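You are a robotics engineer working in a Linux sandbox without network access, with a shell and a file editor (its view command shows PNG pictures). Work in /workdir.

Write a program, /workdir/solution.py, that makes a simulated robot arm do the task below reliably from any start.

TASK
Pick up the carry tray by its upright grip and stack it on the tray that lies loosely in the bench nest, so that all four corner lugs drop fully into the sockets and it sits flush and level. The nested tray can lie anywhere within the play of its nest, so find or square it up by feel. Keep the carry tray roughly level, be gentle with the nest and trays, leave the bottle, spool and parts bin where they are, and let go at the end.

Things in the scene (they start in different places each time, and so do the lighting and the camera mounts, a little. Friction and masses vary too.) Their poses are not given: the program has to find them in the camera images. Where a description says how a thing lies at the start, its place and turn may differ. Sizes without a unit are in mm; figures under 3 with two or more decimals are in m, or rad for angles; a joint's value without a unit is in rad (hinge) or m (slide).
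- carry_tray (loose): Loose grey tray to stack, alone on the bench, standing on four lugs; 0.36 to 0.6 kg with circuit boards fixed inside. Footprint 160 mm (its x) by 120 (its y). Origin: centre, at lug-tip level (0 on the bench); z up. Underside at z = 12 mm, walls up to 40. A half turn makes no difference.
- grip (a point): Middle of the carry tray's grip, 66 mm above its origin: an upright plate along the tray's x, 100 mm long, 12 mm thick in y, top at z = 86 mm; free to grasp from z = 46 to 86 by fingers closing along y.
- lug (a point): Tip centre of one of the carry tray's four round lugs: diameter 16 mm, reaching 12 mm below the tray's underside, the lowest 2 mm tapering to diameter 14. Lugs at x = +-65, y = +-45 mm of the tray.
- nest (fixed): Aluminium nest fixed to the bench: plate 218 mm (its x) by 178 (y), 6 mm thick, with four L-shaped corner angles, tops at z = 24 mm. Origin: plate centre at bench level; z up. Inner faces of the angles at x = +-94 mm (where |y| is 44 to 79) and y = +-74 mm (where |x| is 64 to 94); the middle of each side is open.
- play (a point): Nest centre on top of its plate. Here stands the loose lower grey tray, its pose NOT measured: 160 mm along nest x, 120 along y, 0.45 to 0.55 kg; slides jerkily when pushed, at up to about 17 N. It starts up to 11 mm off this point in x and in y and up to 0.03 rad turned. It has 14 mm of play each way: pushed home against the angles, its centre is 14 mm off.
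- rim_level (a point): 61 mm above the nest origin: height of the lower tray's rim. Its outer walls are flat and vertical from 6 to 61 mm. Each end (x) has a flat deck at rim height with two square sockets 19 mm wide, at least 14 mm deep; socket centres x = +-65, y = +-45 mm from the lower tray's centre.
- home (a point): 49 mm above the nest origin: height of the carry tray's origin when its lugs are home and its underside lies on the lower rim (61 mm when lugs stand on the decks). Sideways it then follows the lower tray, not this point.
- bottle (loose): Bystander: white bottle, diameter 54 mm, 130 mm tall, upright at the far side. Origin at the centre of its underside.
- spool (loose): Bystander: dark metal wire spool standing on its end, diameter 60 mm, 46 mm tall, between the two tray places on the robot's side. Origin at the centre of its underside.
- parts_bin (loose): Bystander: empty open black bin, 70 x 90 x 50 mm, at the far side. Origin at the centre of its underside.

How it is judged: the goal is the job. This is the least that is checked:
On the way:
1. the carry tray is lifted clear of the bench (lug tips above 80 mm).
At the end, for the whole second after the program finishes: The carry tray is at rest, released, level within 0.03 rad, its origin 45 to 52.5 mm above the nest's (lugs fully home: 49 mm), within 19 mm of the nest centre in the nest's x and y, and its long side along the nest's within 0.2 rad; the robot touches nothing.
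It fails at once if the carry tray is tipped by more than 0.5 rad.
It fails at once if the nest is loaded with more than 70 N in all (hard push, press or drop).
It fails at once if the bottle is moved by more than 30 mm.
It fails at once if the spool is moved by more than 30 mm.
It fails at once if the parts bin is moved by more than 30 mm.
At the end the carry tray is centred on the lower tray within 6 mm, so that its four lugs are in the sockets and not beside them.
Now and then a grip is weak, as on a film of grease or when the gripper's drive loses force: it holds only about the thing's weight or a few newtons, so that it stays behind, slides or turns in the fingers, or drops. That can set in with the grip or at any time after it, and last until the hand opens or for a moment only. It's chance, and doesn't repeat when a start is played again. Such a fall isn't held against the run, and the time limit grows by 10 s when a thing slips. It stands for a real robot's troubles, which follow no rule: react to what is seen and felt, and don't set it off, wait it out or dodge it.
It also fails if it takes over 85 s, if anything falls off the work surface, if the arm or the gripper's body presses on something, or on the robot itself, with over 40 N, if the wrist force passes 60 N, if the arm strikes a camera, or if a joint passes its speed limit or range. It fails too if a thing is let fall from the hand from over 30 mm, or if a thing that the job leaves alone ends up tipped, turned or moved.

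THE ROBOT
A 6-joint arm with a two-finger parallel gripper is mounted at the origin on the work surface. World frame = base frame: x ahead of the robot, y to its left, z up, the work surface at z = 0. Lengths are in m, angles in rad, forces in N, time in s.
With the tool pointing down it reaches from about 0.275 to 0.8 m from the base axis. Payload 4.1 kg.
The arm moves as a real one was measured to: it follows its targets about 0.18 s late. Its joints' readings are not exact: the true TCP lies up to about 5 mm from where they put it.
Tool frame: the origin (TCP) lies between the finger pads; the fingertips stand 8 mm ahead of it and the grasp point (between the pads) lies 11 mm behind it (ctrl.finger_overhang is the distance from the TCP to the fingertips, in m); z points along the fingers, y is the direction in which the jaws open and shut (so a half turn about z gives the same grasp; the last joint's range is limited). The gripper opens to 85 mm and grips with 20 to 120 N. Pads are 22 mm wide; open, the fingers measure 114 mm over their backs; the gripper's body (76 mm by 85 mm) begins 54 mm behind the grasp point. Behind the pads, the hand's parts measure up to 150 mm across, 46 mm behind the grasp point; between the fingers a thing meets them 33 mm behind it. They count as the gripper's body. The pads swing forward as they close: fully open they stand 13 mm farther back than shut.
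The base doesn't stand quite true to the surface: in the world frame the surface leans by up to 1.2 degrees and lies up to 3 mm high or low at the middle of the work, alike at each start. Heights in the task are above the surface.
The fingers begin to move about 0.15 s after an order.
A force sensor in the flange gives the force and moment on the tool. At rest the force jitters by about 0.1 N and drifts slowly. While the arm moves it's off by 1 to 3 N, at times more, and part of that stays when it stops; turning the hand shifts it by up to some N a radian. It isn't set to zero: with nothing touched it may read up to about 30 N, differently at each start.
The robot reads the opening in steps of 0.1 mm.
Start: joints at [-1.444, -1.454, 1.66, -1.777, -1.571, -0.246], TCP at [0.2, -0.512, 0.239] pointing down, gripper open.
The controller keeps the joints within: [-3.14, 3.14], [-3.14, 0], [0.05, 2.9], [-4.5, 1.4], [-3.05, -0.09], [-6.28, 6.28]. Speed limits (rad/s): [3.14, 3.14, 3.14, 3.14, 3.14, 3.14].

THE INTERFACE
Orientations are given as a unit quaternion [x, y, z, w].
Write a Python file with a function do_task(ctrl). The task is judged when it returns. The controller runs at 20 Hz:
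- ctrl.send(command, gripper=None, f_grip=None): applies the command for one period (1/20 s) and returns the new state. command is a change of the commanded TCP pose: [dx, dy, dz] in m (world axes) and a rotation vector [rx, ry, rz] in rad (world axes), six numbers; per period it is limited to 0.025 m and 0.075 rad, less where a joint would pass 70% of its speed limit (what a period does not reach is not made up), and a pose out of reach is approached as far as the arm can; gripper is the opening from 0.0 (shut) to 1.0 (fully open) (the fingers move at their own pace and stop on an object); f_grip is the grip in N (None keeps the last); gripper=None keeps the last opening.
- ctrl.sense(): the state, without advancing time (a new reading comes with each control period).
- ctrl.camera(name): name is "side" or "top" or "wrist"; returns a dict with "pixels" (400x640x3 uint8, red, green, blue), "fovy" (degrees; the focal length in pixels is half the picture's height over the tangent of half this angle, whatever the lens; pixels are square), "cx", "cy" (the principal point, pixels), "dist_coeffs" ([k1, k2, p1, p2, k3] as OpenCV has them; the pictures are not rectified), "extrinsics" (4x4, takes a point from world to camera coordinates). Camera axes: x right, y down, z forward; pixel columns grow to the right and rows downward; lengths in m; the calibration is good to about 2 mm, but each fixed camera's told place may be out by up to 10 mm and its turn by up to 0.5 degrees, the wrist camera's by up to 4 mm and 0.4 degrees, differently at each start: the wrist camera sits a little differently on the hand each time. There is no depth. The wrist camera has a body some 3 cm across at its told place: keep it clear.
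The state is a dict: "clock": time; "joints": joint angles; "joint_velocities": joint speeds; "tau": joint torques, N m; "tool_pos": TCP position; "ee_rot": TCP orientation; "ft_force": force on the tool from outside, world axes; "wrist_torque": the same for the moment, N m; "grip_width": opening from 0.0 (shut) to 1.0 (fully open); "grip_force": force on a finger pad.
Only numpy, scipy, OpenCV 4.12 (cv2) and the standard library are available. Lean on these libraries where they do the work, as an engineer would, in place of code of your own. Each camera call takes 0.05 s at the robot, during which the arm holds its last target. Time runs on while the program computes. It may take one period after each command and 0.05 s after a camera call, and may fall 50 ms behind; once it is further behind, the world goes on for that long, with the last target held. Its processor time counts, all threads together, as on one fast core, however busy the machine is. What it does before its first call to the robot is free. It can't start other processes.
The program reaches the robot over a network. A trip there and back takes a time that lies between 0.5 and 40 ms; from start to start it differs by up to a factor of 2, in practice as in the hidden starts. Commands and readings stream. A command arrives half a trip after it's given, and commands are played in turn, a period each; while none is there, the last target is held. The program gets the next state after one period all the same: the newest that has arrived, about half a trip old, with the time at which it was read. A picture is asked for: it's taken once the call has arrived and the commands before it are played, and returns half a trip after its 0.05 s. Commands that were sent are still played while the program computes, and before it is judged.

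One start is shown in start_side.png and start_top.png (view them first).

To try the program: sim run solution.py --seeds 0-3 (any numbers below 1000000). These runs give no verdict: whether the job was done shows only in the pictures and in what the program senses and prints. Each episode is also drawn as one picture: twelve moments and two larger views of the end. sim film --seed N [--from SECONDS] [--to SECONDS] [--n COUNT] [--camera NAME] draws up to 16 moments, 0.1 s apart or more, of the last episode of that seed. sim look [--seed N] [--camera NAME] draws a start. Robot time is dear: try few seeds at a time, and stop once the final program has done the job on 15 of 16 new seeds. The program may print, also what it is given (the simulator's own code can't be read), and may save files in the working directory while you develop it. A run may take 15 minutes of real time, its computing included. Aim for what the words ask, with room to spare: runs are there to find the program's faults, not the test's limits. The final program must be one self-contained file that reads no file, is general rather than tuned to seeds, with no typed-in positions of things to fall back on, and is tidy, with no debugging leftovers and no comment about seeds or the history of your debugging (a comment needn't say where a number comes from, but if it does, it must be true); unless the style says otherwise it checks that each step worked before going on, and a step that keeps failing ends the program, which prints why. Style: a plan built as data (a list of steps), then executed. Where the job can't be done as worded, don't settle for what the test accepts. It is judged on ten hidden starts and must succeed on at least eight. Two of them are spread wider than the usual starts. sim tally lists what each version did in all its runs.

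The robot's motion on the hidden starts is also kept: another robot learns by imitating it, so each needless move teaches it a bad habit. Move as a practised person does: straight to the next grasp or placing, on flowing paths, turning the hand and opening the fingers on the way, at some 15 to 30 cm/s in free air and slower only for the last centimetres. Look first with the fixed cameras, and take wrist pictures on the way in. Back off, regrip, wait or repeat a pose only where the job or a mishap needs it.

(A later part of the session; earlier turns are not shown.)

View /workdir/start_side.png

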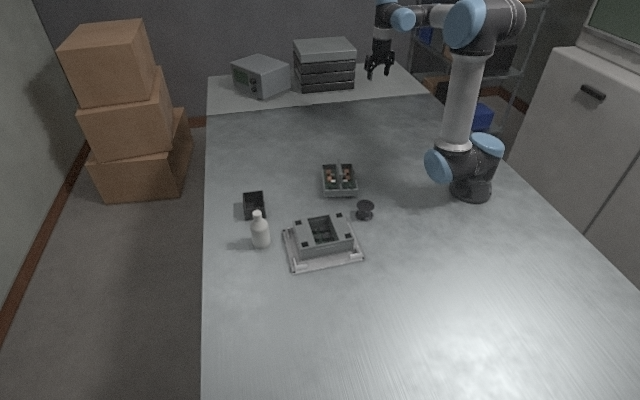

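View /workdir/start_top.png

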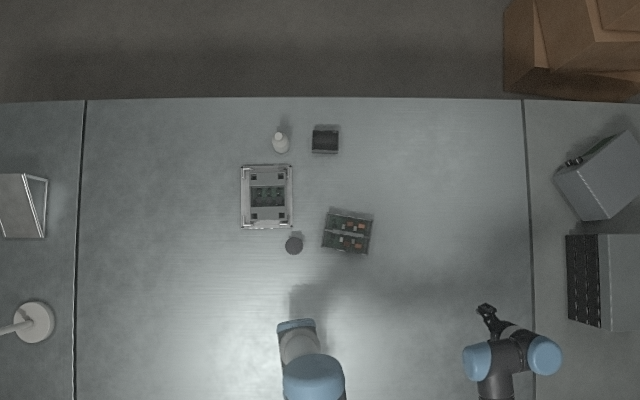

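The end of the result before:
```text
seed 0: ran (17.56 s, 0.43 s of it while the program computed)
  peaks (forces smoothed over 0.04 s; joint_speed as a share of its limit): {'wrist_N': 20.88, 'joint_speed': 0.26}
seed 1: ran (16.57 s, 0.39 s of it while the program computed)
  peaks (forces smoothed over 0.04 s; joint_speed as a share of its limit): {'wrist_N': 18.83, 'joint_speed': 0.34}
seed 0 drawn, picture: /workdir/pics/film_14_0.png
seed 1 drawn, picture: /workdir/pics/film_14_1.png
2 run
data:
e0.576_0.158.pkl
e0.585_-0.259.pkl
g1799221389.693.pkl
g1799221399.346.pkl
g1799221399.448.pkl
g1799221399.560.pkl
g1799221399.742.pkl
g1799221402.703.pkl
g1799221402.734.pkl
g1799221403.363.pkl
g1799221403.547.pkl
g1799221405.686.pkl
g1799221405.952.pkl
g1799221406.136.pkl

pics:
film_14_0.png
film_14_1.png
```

```bash
cd /workdir; cat > v1.py <<'E'
import pickle,cv2,numpy as np,glob
np.set_printoptions(precision=4,suppress=True,linewidth=200)
for k,f in enumerate(sorted(glob.glob('data/e*.pkl'))):
    top,lo,ca,log,pics=pickle.load(open(f,'rb'))
    L=[]
    for t,c,a,b in pics:
        im=c['pixels'][...,::-1].copy();cv2.putText(im,t,(5,20),0,.6,(0,255,255));L.append(im)
    L=L[2:8]+L[8:11]+L[11:20:2]+L[-3:]
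    while len(L)%3:L.append(L[0]*0)
    cv2.imwrite(f'w{k}.png',np.vstack([np.hstack(L[i:i+3]) for i in range(0,len(L),3)]))
    if k==1:
      for p,q,s in log[::3]+log[-25:]: print(f"{s['clock']:.2f}",p,s['tool_pos']-p,s['ft_force'].round(1),s['wrist_torque'].round(2),round(s['grip_width']*85,1),round(s['grip_force'],1))
E
python3 v1.py
```

View /workdir/w0.png

View /workdir/pics/film_14_0.png

```text
0.54 [ 0.2008 -0.5119  0.2392] [-0.0005 -0.0003  0.0001] [  4.4   8.5 -14.1] [ 0.28 -0.02  0.08] 84.9 0.0
0.69 [ 0.2073 -0.5076  0.2382] [-0.0062 -0.0041  0.001 ] [  3.7   8.4 -14.1] [0.25 0.03 0.07] 84.9 0.0
0.84 [ 0.2208 -0.4987  0.2361] [-0.0145 -0.0096  0.0022] [  3.8   7.8 -14.1] [0.25 0.04 0.08] 84.9 0.0
0.99 [ 0.2403 -0.4859  0.2331] [-0.0223 -0.0148  0.0034] [  4.1   8.4 -14.4] [0.25 0.03 0.08] 84.9 0.0
1.21 [ 0.2648 -0.4698  0.2294] [-0.0254 -0.0169  0.0039] [  4.4   8.4 -14.4] [0.24 0.06 0.08] 84.9 0.0
1.36 [ 0.2933 -0.451   0.225 ] [-0.0336 -0.0225  0.0052] [  4.1   9.2 -14.8] [0.25 0.03 0.08] 84.9 0.0
1.51 [ 0.3247 -0.4303  0.2201] [-0.0384 -0.0259  0.006 ] [  5.2   8.4 -14.5] [ 0.27 -0.    0.08] 84.9 0.0
1.73 [ 0.3582 -0.4083  0.215 ] [-0.0321 -0.0216  0.005 ] [  5.    8.7 -14.5] [ 0.29 -0.    0.09] 84.9 0.0
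1.88 [ 0.3927 -0.3856  0.2097] [-0.0409 -0.0276  0.0063] [  5.    7.8 -14.2] [0.25 0.01 0.09] 84.9 0.0
2.02 [ 0.4271 -0.3629  0.2043] [-0.0431 -0.0293  0.0068] [  5.9   8.3 -14.7] [ 0.29 -0.04  0.08] 84.9 0.0
2.23 [ 0.4606 -0.3409  0.1992] [-0.0305 -0.0209  0.0048] [  7.    9.3 -14.2] [ 0.43 -0.26  0.09] 84.9 0.0
2.38 [ 0.492  -0.3202  0.1943] [-0.037  -0.025   0.0058] [  5.1   7.3 -14.7] [ 0.28 -0.02  0.09] 84.9 0.0
2.53 [ 0.5205 -0.3014  0.1899] [-0.0366 -0.0248  0.0058] [  4.3   7.5 -13.9] [ 0.31 -0.07  0.08] 84.9 0.0
2.68 [ 0.545  -0.2853  0.1862] [-0.0325 -0.0221  0.0052] [  6.1   7.5 -14.9] [ 0.33 -0.11  0.08] 84.9 0.0
2.90 [ 0.5645 -0.2725  0.1832] [-0.022  -0.0147  0.0034] [  6.6   6.9 -14. ] [ 0.29 -0.08  0.09] 84.9 0.0
3.05 [ 0.578  -0.2636  0.1811] [-0.0185 -0.0125  0.0029] [  6.9   6.9 -13.9] [ 0.32 -0.12  0.09] 84.9 0.0
3.20 [ 0.5845 -0.2593  0.1801] [-0.0109 -0.0073  0.0017] [  6.5   7.2 -14.3] [ 0.34 -0.13  0.09] 84.9 0.0
3.42 [ 0.585 -0.259  0.18 ] [-0.0016 -0.0011  0.0002] [  6.5   7.3 -14.3] [ 0.33 -0.12  0.09] 84.9 0.0
3.57 [ 0.585 -0.259  0.18 ] [-0.0003 -0.0002  0.    ] [  6.3   7.3 -14.1] [ 0.33 -0.09  0.09] 84.9 0.0
3.72 [ 0.585 -0.259  0.18 ] [-0.0001 -0.      0.    ] [  6.3   7.5 -14.4] [ 0.33 -0.09  0.09] 84.9 0.0
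3.93 [ 0.585  -0.259   0.1706] [ 0.     -0.      0.0089] [  6.1   7.5 -14.3] [ 0.32 -0.09  0.1 ] 84.9 0.0
4.08 [ 0.585 -0.259  0.15 ] [ 0.0002 -0.0001  0.0221] [  6.9   6.9 -13.4] [ 0.32 -0.11  0.09] 68.3 0.0
4.23 [ 0.585  -0.259   0.1294] [ 0.0002 -0.0001  0.0255] [  6.8   6.6 -13.6] [ 0.31 -0.1   0.09] 59.5 0.0
4.38 [ 0.585 -0.259  0.12 ] [ 0.0001 -0.0001  0.0154] [  6.    7.6 -14.6] [ 0.32 -0.1   0.08] 59.5 0.0
4.53 [ 0.585 -0.259  0.12 ] [-0.0001  0.      0.0038] [  6.8   7.6 -14.7] [ 0.31 -0.11  0.09] 59.5 0.0
4.68 [ 0.585 -0.259  0.12 ] [-0.      0.      0.0007] [  6.3   7.1 -13.9] [ 0.32 -0.09  0.09] 59.5 0.0
4.90 [ 0.585  -0.259   0.1193] [0.     0.     0.0007] [  6.7   7.4 -14.2] [ 0.32 -0.1   0.09] 59.5 0.0
5.05 [ 0.585  -0.259   0.1106] [ 0.0001 -0.      0.0084] [  6.6   7.2 -13.6] [ 0.32 -0.11  0.09] 59.5 0.0
5.20 [ 0.585  -0.259   0.0956] [ 0.0001 -0.0001  0.0166] [  6.6   6.9 -14. ] [ 0.32 -0.11  0.09] 59.5 0.0
5.35 [ 0.585 -0.259  0.079] [ 0.0001 -0.0001  0.0202] [  6.9   7.5 -13.1] [ 0.32 -0.11  0.09] 59.5 0.0
5.50 [ 0.585  -0.259   0.0655] [ 0.0001 -0.0001  0.018 ] [  6.3   7.  -14.3] [ 0.31 -0.11  0.09] 59.5 0.0
5.65 [ 0.585 -0.259  0.06 ] [ 0.     -0.      0.0098] [  6.3   7.4 -14. ] [ 0.31 -0.11  0.09] 59.5 0.0
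5.80 [ 0.585 -0.259  0.06 ] [-0.0001  0.      0.0024] [  6.7   7.5 -14.5] [ 0.33 -0.1   0.09] 59.5 0.0
5.95 [ 0.585 -0.259  0.06 ] [-0.      0.      0.0005] [  7.1   7.2 -14.1] [ 0.32 -0.12  0.09] 59.5 0.0
6.17 [ 0.585 -0.259  0.06 ] [-0.  0.  0.] [  6.6   7.5 -14. ] [ 0.33 -0.11  0.09] 59.5 0.0
6.32 [ 0.585 -0.259  0.06 ] [-0. -0.  0.] [  7.    7.4 -14.4] [ 0.32 -0.11  0.1 ] 56.0 0.0
6.47 [ 0.585 -0.259  0.06 ] [ 0. -0.  0.] [  6.8   7.5 -14.1] [ 0.32 -0.11  0.1 ] 33.9 0.0
6.62 [ 0.585 -0.259  0.06 ] [-0.0001 -0.      0.    ] [ 6.9  8.6 -4.2] [ 0.31 -0.8   0.08] 11.6 21.7
6.77 [ 0.585 -0.259  0.06 ] [ 0.0001 -0.0001  0.0002] [  6.1   7.7 -12.4] [ 0.36 -0.11  0.08] 11.0 78.7
6.92 [ 0.585 -0.259  0.06 ] [ 0.0001 -0.0001  0.0002] [  6.    7.7 -12.5] [ 0.35 -0.1   0.09] 11.0 78.7
7.07 [ 0.585 -0.259  0.06 ] [ 0.0001 -0.0001  0.0002] [  6.1   7.8 -12.4] [ 0.35 -0.1   0.09] 11.0 78.7
7.28 [ 0.585  -0.259   0.0627] [ 0.0001 -0.0001 -0.0025] [  7.1   7.3 -14.2] [ 0.22 -0.33  0.09] 11.0 78.7
7.43 [ 0.585  -0.259   0.0748] [-0.0003  0.0002 -0.0127] [  6.8   7.3 -19.4] [ 0.3  -0.11  0.09] 11.0 77.8
7.58 [ 0.585  -0.259   0.0934] [-0.0003  0.0002 -0.0215] [  7.3   7.3 -19.7] [ 0.3  -0.11  0.09] 11.0 77.8
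7.73 [ 0.585  -0.259   0.1146] [-0.0002  0.0001 -0.0262] [  6.5   8.  -19. ] [ 0.32 -0.11  0.1 ] 11.0 77.8
7.88 [ 0.585  -0.259   0.1345] [-0.0001  0.     -0.026 ] [  6.7   7.5 -18.2] [ 0.31 -0.1   0.09] 11.0 77.8
8.03 [ 0.585  -0.259   0.1492] [-0.     0.    -0.021] [  6.8   6.9 -18.8] [ 0.31 -0.12  0.1 ] 11.0 77.8
8.18 [ 0.585 -0.259  0.155] [-0.      0.     -0.0111] [  6.7   7.4 -18.1] [ 0.3  -0.11  0.09] 11.0 77.8
8.33 [ 0.585 -0.259  0.155] [-0.0001  0.     -0.003 ] [  6.8   6.5 -17.9] [ 0.3  -0.11  0.09] 11.0 77.8
8.48 [ 0.585 -0.259  0.155] [-0.0001  0.0001 -0.001 ] [  6.8   7.2 -18.5] [ 0.31 -0.11  0.1 ] 11.0 77.8
8.63 [ 0.585 -0.259  0.155] [-0.0002  0.0001 -0.0006] [  6.8   7.2 -19. ] [ 0.3  -0.12  0.1 ] 11.0 77.8
8.84 [ 0.5851 -0.2571  0.155 ] [-0.0003 -0.0018 -0.0005] [  6.8   7.2 -18.7] [ 0.29 -0.12  0.09] 11.0 77.8
8.99 [ 0.5858 -0.2476  0.155 ] [-0.0009 -0.0094 -0.0005] [  6.5   6.4 -18.2] [ 0.22 -0.1   0.08] 11.0 77.8
9.21 [ 0.5871 -0.231   0.155 ] [-0.0014 -0.0165 -0.0005] [  6.    5.9 -18.9] [ 0.18 -0.09  0.09] 11.0 77.8
9.43 [ 0.5887 -0.2084  0.155 ] [-0.0015 -0.0183 -0.0005] [  6.3   8.7 -17.9] [ 0.5  -0.1   0.08] 11.0 77.8
9.57 [ 0.5907 -0.181   0.155 ] [-0.0023 -0.0305 -0.0005] [  6.3   6.8 -18.7] [ 0.16 -0.06  0.09] 11.0 77.8
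9.79 [ 0.593  -0.1496  0.155 ] [-0.0022 -0.0296 -0.0004] [  5.2   7.8 -18.5] [ 0.21 -0.04  0.08] 11.0 77.8
9.94 [ 0.5956 -0.1154  0.155 ] [-0.0029 -0.0403 -0.0004] [  5.    8.  -19.3] [ 0.18 -0.03  0.08] 11.0 77.8
10.16 [ 0.5982 -0.0794  0.155 ] [-0.0027 -0.0383 -0.0004] [  4.1   8.  -19.3] [ 0.11 -0.01  0.07] 11.0 77.8
10.38 [ 0.6009 -0.0428  0.155 ] [-0.0021 -0.031  -0.0004] [  4.2  10.3 -19. ] [ 0.65 -0.03  0.08] 11.0 77.8
10.53 [ 0.6036 -0.0065  0.155 ] [-0.003  -0.0419 -0.0004] [  3.3   7.1 -18.1] [0.12 0.04 0.07] 11.0 77.8
10.74 [0.6061 0.0284 0.155 ] [-0.0024 -0.0338 -0.0004] [  3.1   7.5 -18.3] [0.2  0.05 0.06] 11.0 77.8
10.89 [0.6085 0.0609 0.155 ] [-0.0028 -0.0397 -0.0004] [  2.9   7.2 -18.5] [0.16 0.05 0.06] 11.0 77.8
11.10 [0.6106 0.0898 0.155 ] [-0.0024 -0.0322 -0.0004] [  1.7   6.6 -19. ] [0.1  0.08 0.05] 11.0 77.8
11.32 [0.6124 0.1141 0.155 ] [-0.0016 -0.0212 -0.0004] [  0.9   8.7 -18.6] [0.46 0.04 0.06] 11.0 77.8
11.47 [0.6138 0.1328 0.155 ] [-0.0018 -0.0229 -0.0005] [  0.6   7.3 -19.6] [0.14 0.09 0.04] 11.0 77.8
11.68 [0.6147 0.1448 0.155 ] [-0.0011 -0.0124 -0.0005] [  0.8   7.2 -17.9] [0.19 0.08 0.05] 11.0 77.8
11.83 [0.615 0.149 0.155] [-0.0007 -0.0072 -0.0005] [  0.2   7.4 -18.8] [0.2  0.07 0.04] 11.0 77.8
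12.05 [0.615 0.149 0.155] [-0.0003 -0.0009 -0.0005] [  0.2   7.4 -19. ] [0.16 0.08 0.03] 11.0 77.8
12.20 [0.615 0.149 0.155] [-0.0003 -0.0002 -0.0005] [  0.5   7.3 -18.5] [0.15 0.08 0.04] 11.0 77.8
12.35 [0.615 0.149 0.155] [-0.0002 -0.     -0.0005] [  0.4   7.4 -18.7] [0.15 0.09 0.04] 11.0 77.8
12.57 [0.615  0.149  0.1529] [-0.0002 -0.      0.0016] [  0.3   7.6 -18.6] [0.14 0.08 0.04] 11.0 77.8
12.72 [0.615 0.149 0.145] [-0.0002 -0.      0.0076] [  0.3   7.5 -18.4] [0.14 0.07 0.04] 11.0 77.8
12.87 [0.615  0.149  0.1371] [-0.0002 -0.      0.0092] [  0.2   7.3 -18.1] [0.14 0.06 0.04] 11.0 77.8
13.02 [0.615 0.149 0.135] [-0.0002 -0.      0.0041] [  0.9   7.1 -18.8] [0.14 0.06 0.03] 11.0 77.8
13.17 [0.615 0.149 0.135] [-0.0003 -0.      0.0005] [  0.2   7.7 -18.3] [0.15 0.08 0.04] 11.0 77.8
13.32 [0.615 0.149 0.135] [-0.0003 -0.     -0.0003] [  0.4   7.1 -18.4] [0.14 0.09 0.04] 11.0 77.8
13.47 [0.615 0.149 0.135] [-0.0003 -0.     -0.0004] [  0.1   7.6 -18.5] [0.14 0.09 0.04] 11.0 77.8
13.68 [0.615  0.149  0.1335] [-0.0002 -0.      0.0009] [  0.3   7.5 -18.2] [0.15 0.08 0.04] 11.0 77.8
13.83 [0.615 0.149 0.132] [-0.0002 -0.      0.0013] [ -0.    7.3 -18.3] [0.16 0.08 0.04] 11.0 77.8
13.98 [0.615  0.149  0.1305] [-0.0003 -0.      0.0014] [  0.    7.7 -17.8] [0.16 0.08 0.04] 11.0 77.8
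14.13 [0.615 0.149 0.129] [-0.0002 -0.      0.0014] [  0.3   7.7 -18.4] [0.16 0.07 0.04] 11.0 77.8
14.28 [0.615  0.149  0.1275] [-0.0003 -0.      0.0015] [  0.2   7.6 -18.3] [0.16 0.09 0.04] 11.0 77.8
14.43 [0.615 0.149 0.126] [-0.0002 -0.      0.0014] [  0.4   7.1 -18.7] [0.15 0.08 0.03] 11.0 77.8
14.58 [0.615  0.149  0.1245] [-0.0003 -0.      0.0014] [  0.5   7.6 -18.7] [0.15 0.09 0.04] 11.0 77.8
14.73 [0.615 0.149 0.123] [-0.0003 -0.      0.0014] [  0.4   7.5 -18.4] [0.15 0.08 0.05] 11.0 77.8
14.88 [0.615  0.149  0.1215] [-0.0003 -0.      0.0014] [  0.3   7.2 -18.6] [0.15 0.07 0.03] 11.0 77.8
15.03 [0.615 0.149 0.12 ] [-0.0003 -0.      0.0014] [  0.4   7.3 -18.3] [0.14 0.08 0.04] 11.0 77.8
15.18 [0.615  0.149  0.1185] [-0.0003 -0.      0.0015] [  0.1   7.6 -18.2] [0.15 0.08 0.04] 11.0 77.8
15.33 [0.615 0.149 0.117] [-0.0003 -0.      0.0014] [  0.3   7.5 -18.4] [0.14 0.08 0.03] 11.0 77.8
15.48 [0.615  0.149  0.1155] [-0.0003 -0.      0.0014] [ -0.1   7.5 -18.2] [0.15 0.09 0.03] 11.0 77.8
15.63 [0.615 0.149 0.114] [-0.0001 -0.      0.0017] [  0.9   7.9 -11.7] [0.15 0.48 0.01] 11.0 78.8
15.78 [0.615  0.149  0.1135] [0.0002 0.0001 0.0017] [-1.1  9.6  0.5] [ 0.22  1.83 -0.06] 11.0 80.3
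15.93 [0.615  0.149  0.1135] [0.0003 0.0002 0.0015] [-3.5 10.1  5.3] [ 0.13  2.55 -0.1 ] 11.0 80.9
16.08 [0.615  0.149  0.1135] [0.0003 0.0002 0.0015] [-4.1  9.8  5.9] [ 0.11  2.69 -0.1 ] 11.0 81.0
14.98 [0.615  0.149  0.1205] [-0.0003 -0.      0.0014] [  0.2   7.6 -18.5] [0.15 0.07 0.04] 11.0 77.8
15.03 [0.615 0.149 0.12 ] [-0.0003 -0.      0.0014] [  0.4   7.3 -18.3] [0.14 0.08 0.04] 11.0 77.8
15.08 [0.615  0.149  0.1195] [-0.0003 -0.      0.0014] [  0.1   7.8 -18.2] [0.14 0.08 0.04] 11.0 77.8
15.13 [0.615 0.149 0.119] [-0.0003 -0.      0.0015] [ -0.1   7.6 -18.2] [0.15 0.09 0.04] 11.0 77.8
15.18 [0.615  0.149  0.1185] [-0.0003 -0.      0.0015] [  0.1   7.6 -18.2] [0.15 0.08 0.04] 11.0 77.8
15.23 [0.615 0.149 0.118] [-0.0003 -0.      0.0015] [  0.5   7.1 -18.3] [0.15 0.09 0.04] 11.0 77.8
15.28 [0.615  0.149  0.1175] [-0.0003 -0.      0.0015] [  0.5   7.5 -18.3] [0.14 0.07 0.03] 11.0 77.8
15.33 [0.615 0.149 0.117] [-0.0003 -0.      0.0014] [  0.3   7.5 -18.4] [0.14 0.08 0.03] 11.0 77.8
15.38 [0.615  0.149  0.1165] [-0.0003 -0.      0.0015] [  0.1   7.1 -18.5] [0.14 0.08 0.03] 11.0 77.8
15.43 [0.615 0.149 0.116] [-0.0003 -0.      0.0015] [  0.3   7.4 -18.5] [0.15 0.08 0.04] 11.0 77.8
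15.48 [0.615  0.149  0.1155] [-0.0003 -0.      0.0014] [ -0.1   7.5 -18.2] [0.15 0.09 0.03] 11.0 77.8
15.53 [0.615 0.149 0.115] [-0.0003 -0.      0.0015] [  0.2   7.2 -18.5] [0.14 0.09 0.04] 11.0 77.8
15.58 [0.615  0.149  0.1145] [-0.0002 -0.      0.0015] [  1.    7.4 -15.7] [0.12 0.1  0.04] 11.0 78.3
15.63 [0.615 0.149 0.114] [-0.0001 -0.      0.0017] [  0.9   7.9 -11.7] [0.15 0.48 0.01] 11.0 78.8
15.68 [0.615  0.149  0.1135] [0.    0.    0.002] [ 1.2  8.2 -8. ] [ 0.18  0.79 -0.02] 11.0 79.3
15.73 [0.615  0.149  0.1135] [0.0002 0.     0.0018] [ 0.8  8.8 -4.2] [ 0.19  1.13 -0.06] 11.0 79.9
15.78 [0.615  0.149  0.1135] [0.0002 0.0001 0.0017] [-1.1  9.6  0.5] [ 0.22  1.83 -0.06] 11.0 80.3
15.83 [0.615  0.149  0.1135] [0.0003 0.0001 0.0016] [-2.6  9.9  3.1] [ 0.18  2.22 -0.08] 11.0 80.6
15.88 [0.615  0.149  0.1135] [0.0003 0.0002 0.0016] [-3.2  9.8  4.3] [ 0.15  2.43 -0.09] 11.0 80.8
15.93 [0.615  0.149  0.1135] [0.0003 0.0002 0.0015] [-3.5 10.1  5.3] [ 0.13  2.55 -0.1 ] 11.0 80.9
15.98 [0.615  0.149  0.1135] [0.0003 0.0002 0.0015] [-3.8 10.2  5.5] [ 0.11  2.62 -0.11] 11.0 81.0
16.03 [0.615  0.149  0.1135] [0.0003 0.0002 0.0015] [-3.9 10.   5.9] [ 0.11  2.66 -0.1 ] 11.0 81.0
16.08 [0.615  0.149  0.1135] [0.0003 0.0002 0.0015] [-4.1  9.8  5.9] [ 0.11  2.69 -0.1 ] 11.0 81.0
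16.13 [0.615  0.149  0.1135] [0.0003 0.0002 0.0015] [-4.2 10.   6.1] [ 0.1   2.7  -0.11] 11.0 81.0
16.18 [0.615  0.149  0.1135] [0.0003 0.0002 0.0015] [-4.3 10.   6.1] [ 0.1   2.71 -0.11] 11.0 81.0
```

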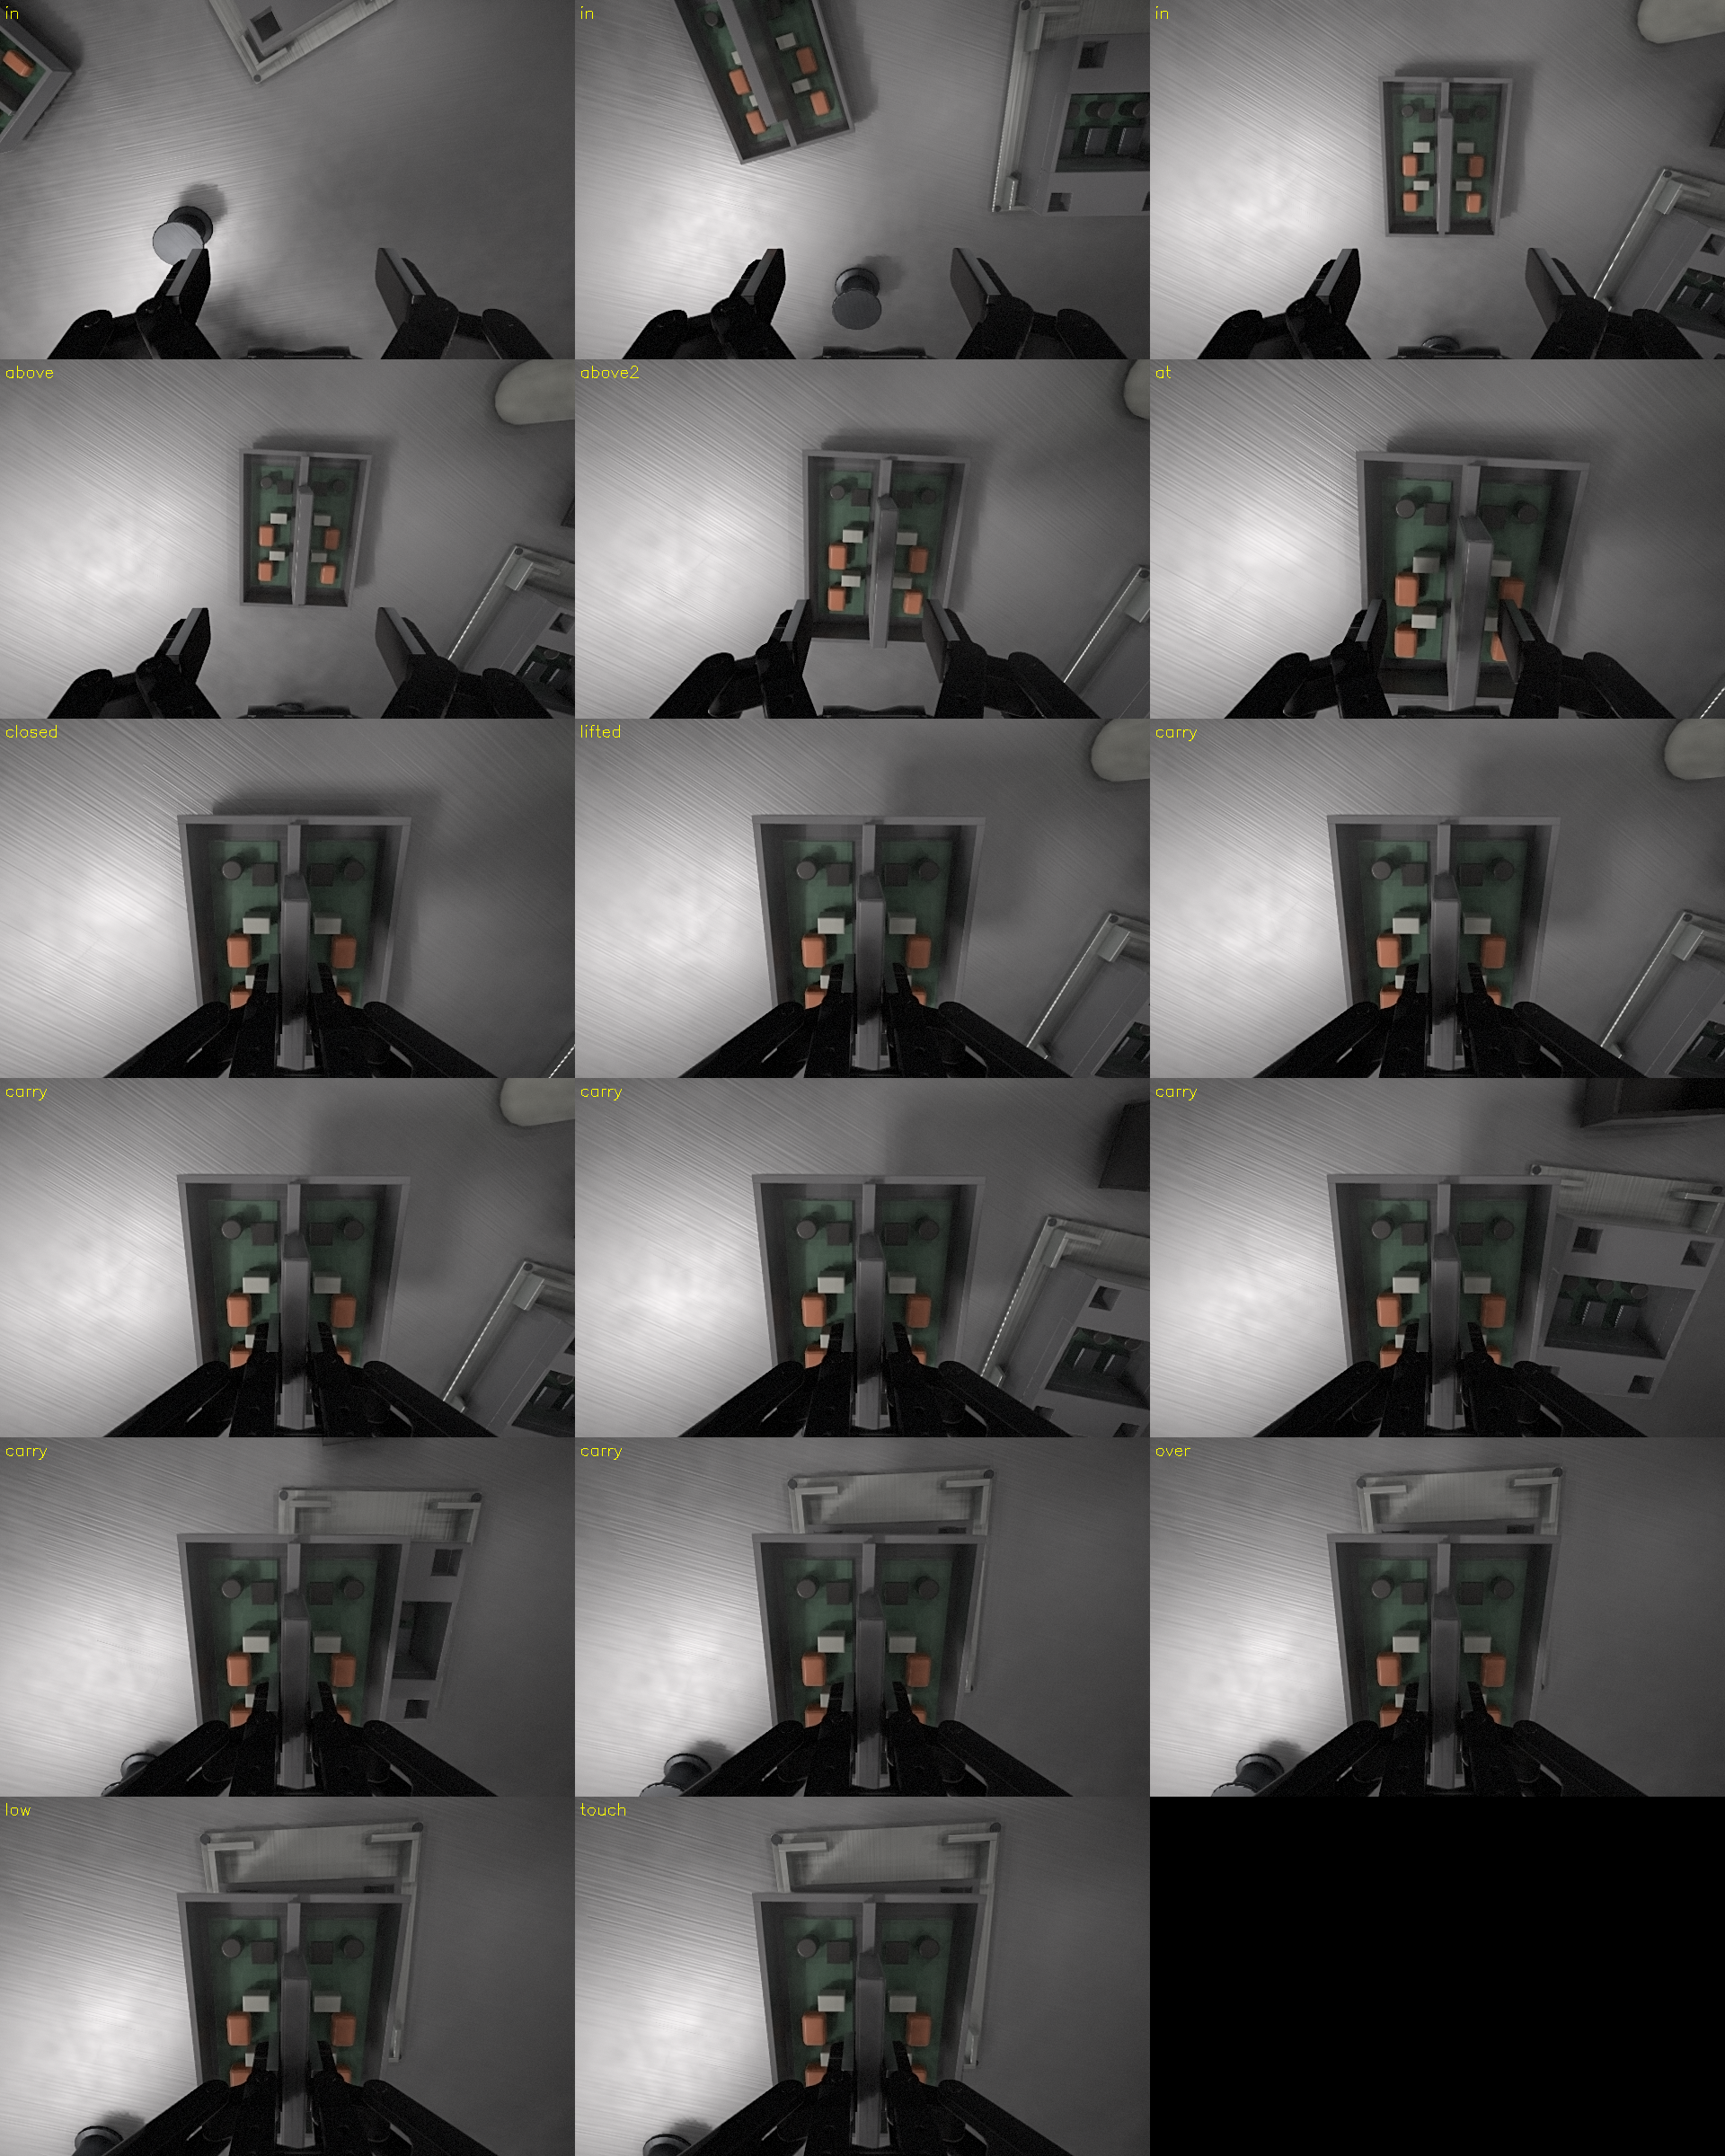

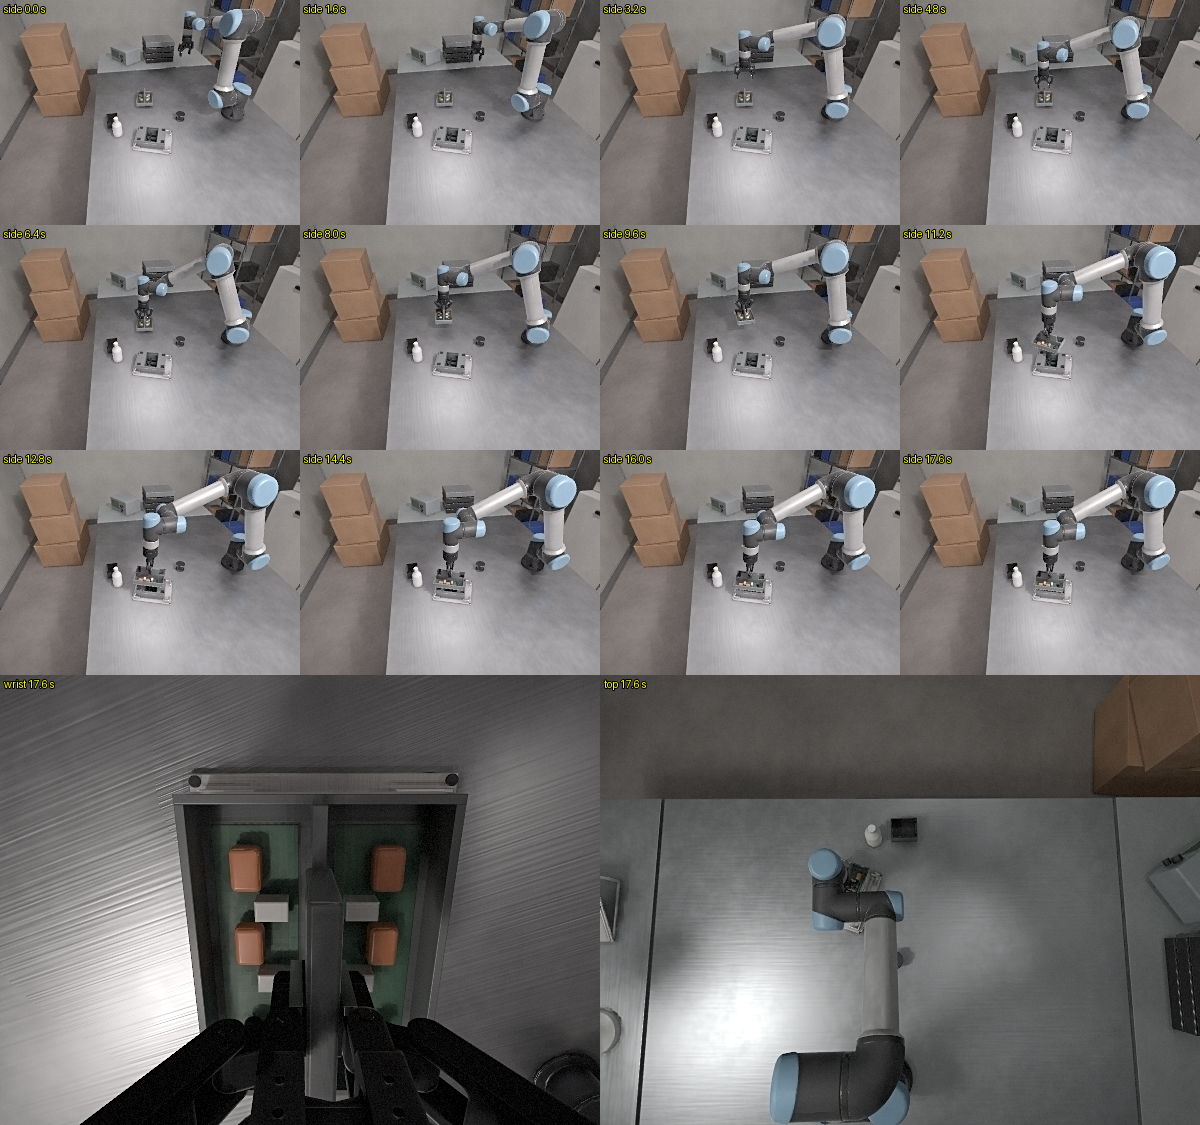

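```bash
cd /workdir; cat > v2.py <<'E'
import pickle,cv2,numpy as np,glob
L=[]
for f,idx in zip(sorted(glob.glob('data/e*.pkl')),([6,8,14,15],[5,8,14,15])):
    top,lo,ca,log,pics=pickle.load(open(f,'rb'))
    print([p[0] for p in pics])
    for i in idx:
        im=pics[i][1]['pixels'][...,::-1]
        im=np.uint8(255*np.clip(im/170.,0,1)**.7)
        L.append(cv2.resize(im[40:380,100:640] if i>10 else im[40:380,50:590],None,fx=1.8,fy=1.8,interpolation=cv2.INTER_CUBIC))
cv2.imwrite('m.png',np.vstack([np.hstack(L[i:i+2]) for i in (0,2,6)]))
E
python3 v2.py
```

View /workdir/m.png

```text
['in', 'in', 'in', 'in', 'in', 'above', 'above2', 'at', 'closed', 'lifted', 'carry', 'carry', 'carry', 'carry', 'carry', 'carry', 'carry', 'carry', 'carry', 'carry', 'over', 'low', 'touch']
['in', 'in', 'in', 'in', 'in', 'above', 'above2', 'at', 'closed', 'lifted', 'carry', 'carry', 'carry', 'carry', 'carry', 'carry', 'carry', 'carry', 'carry', 'carry', 'over', 'low', 'touch']
```

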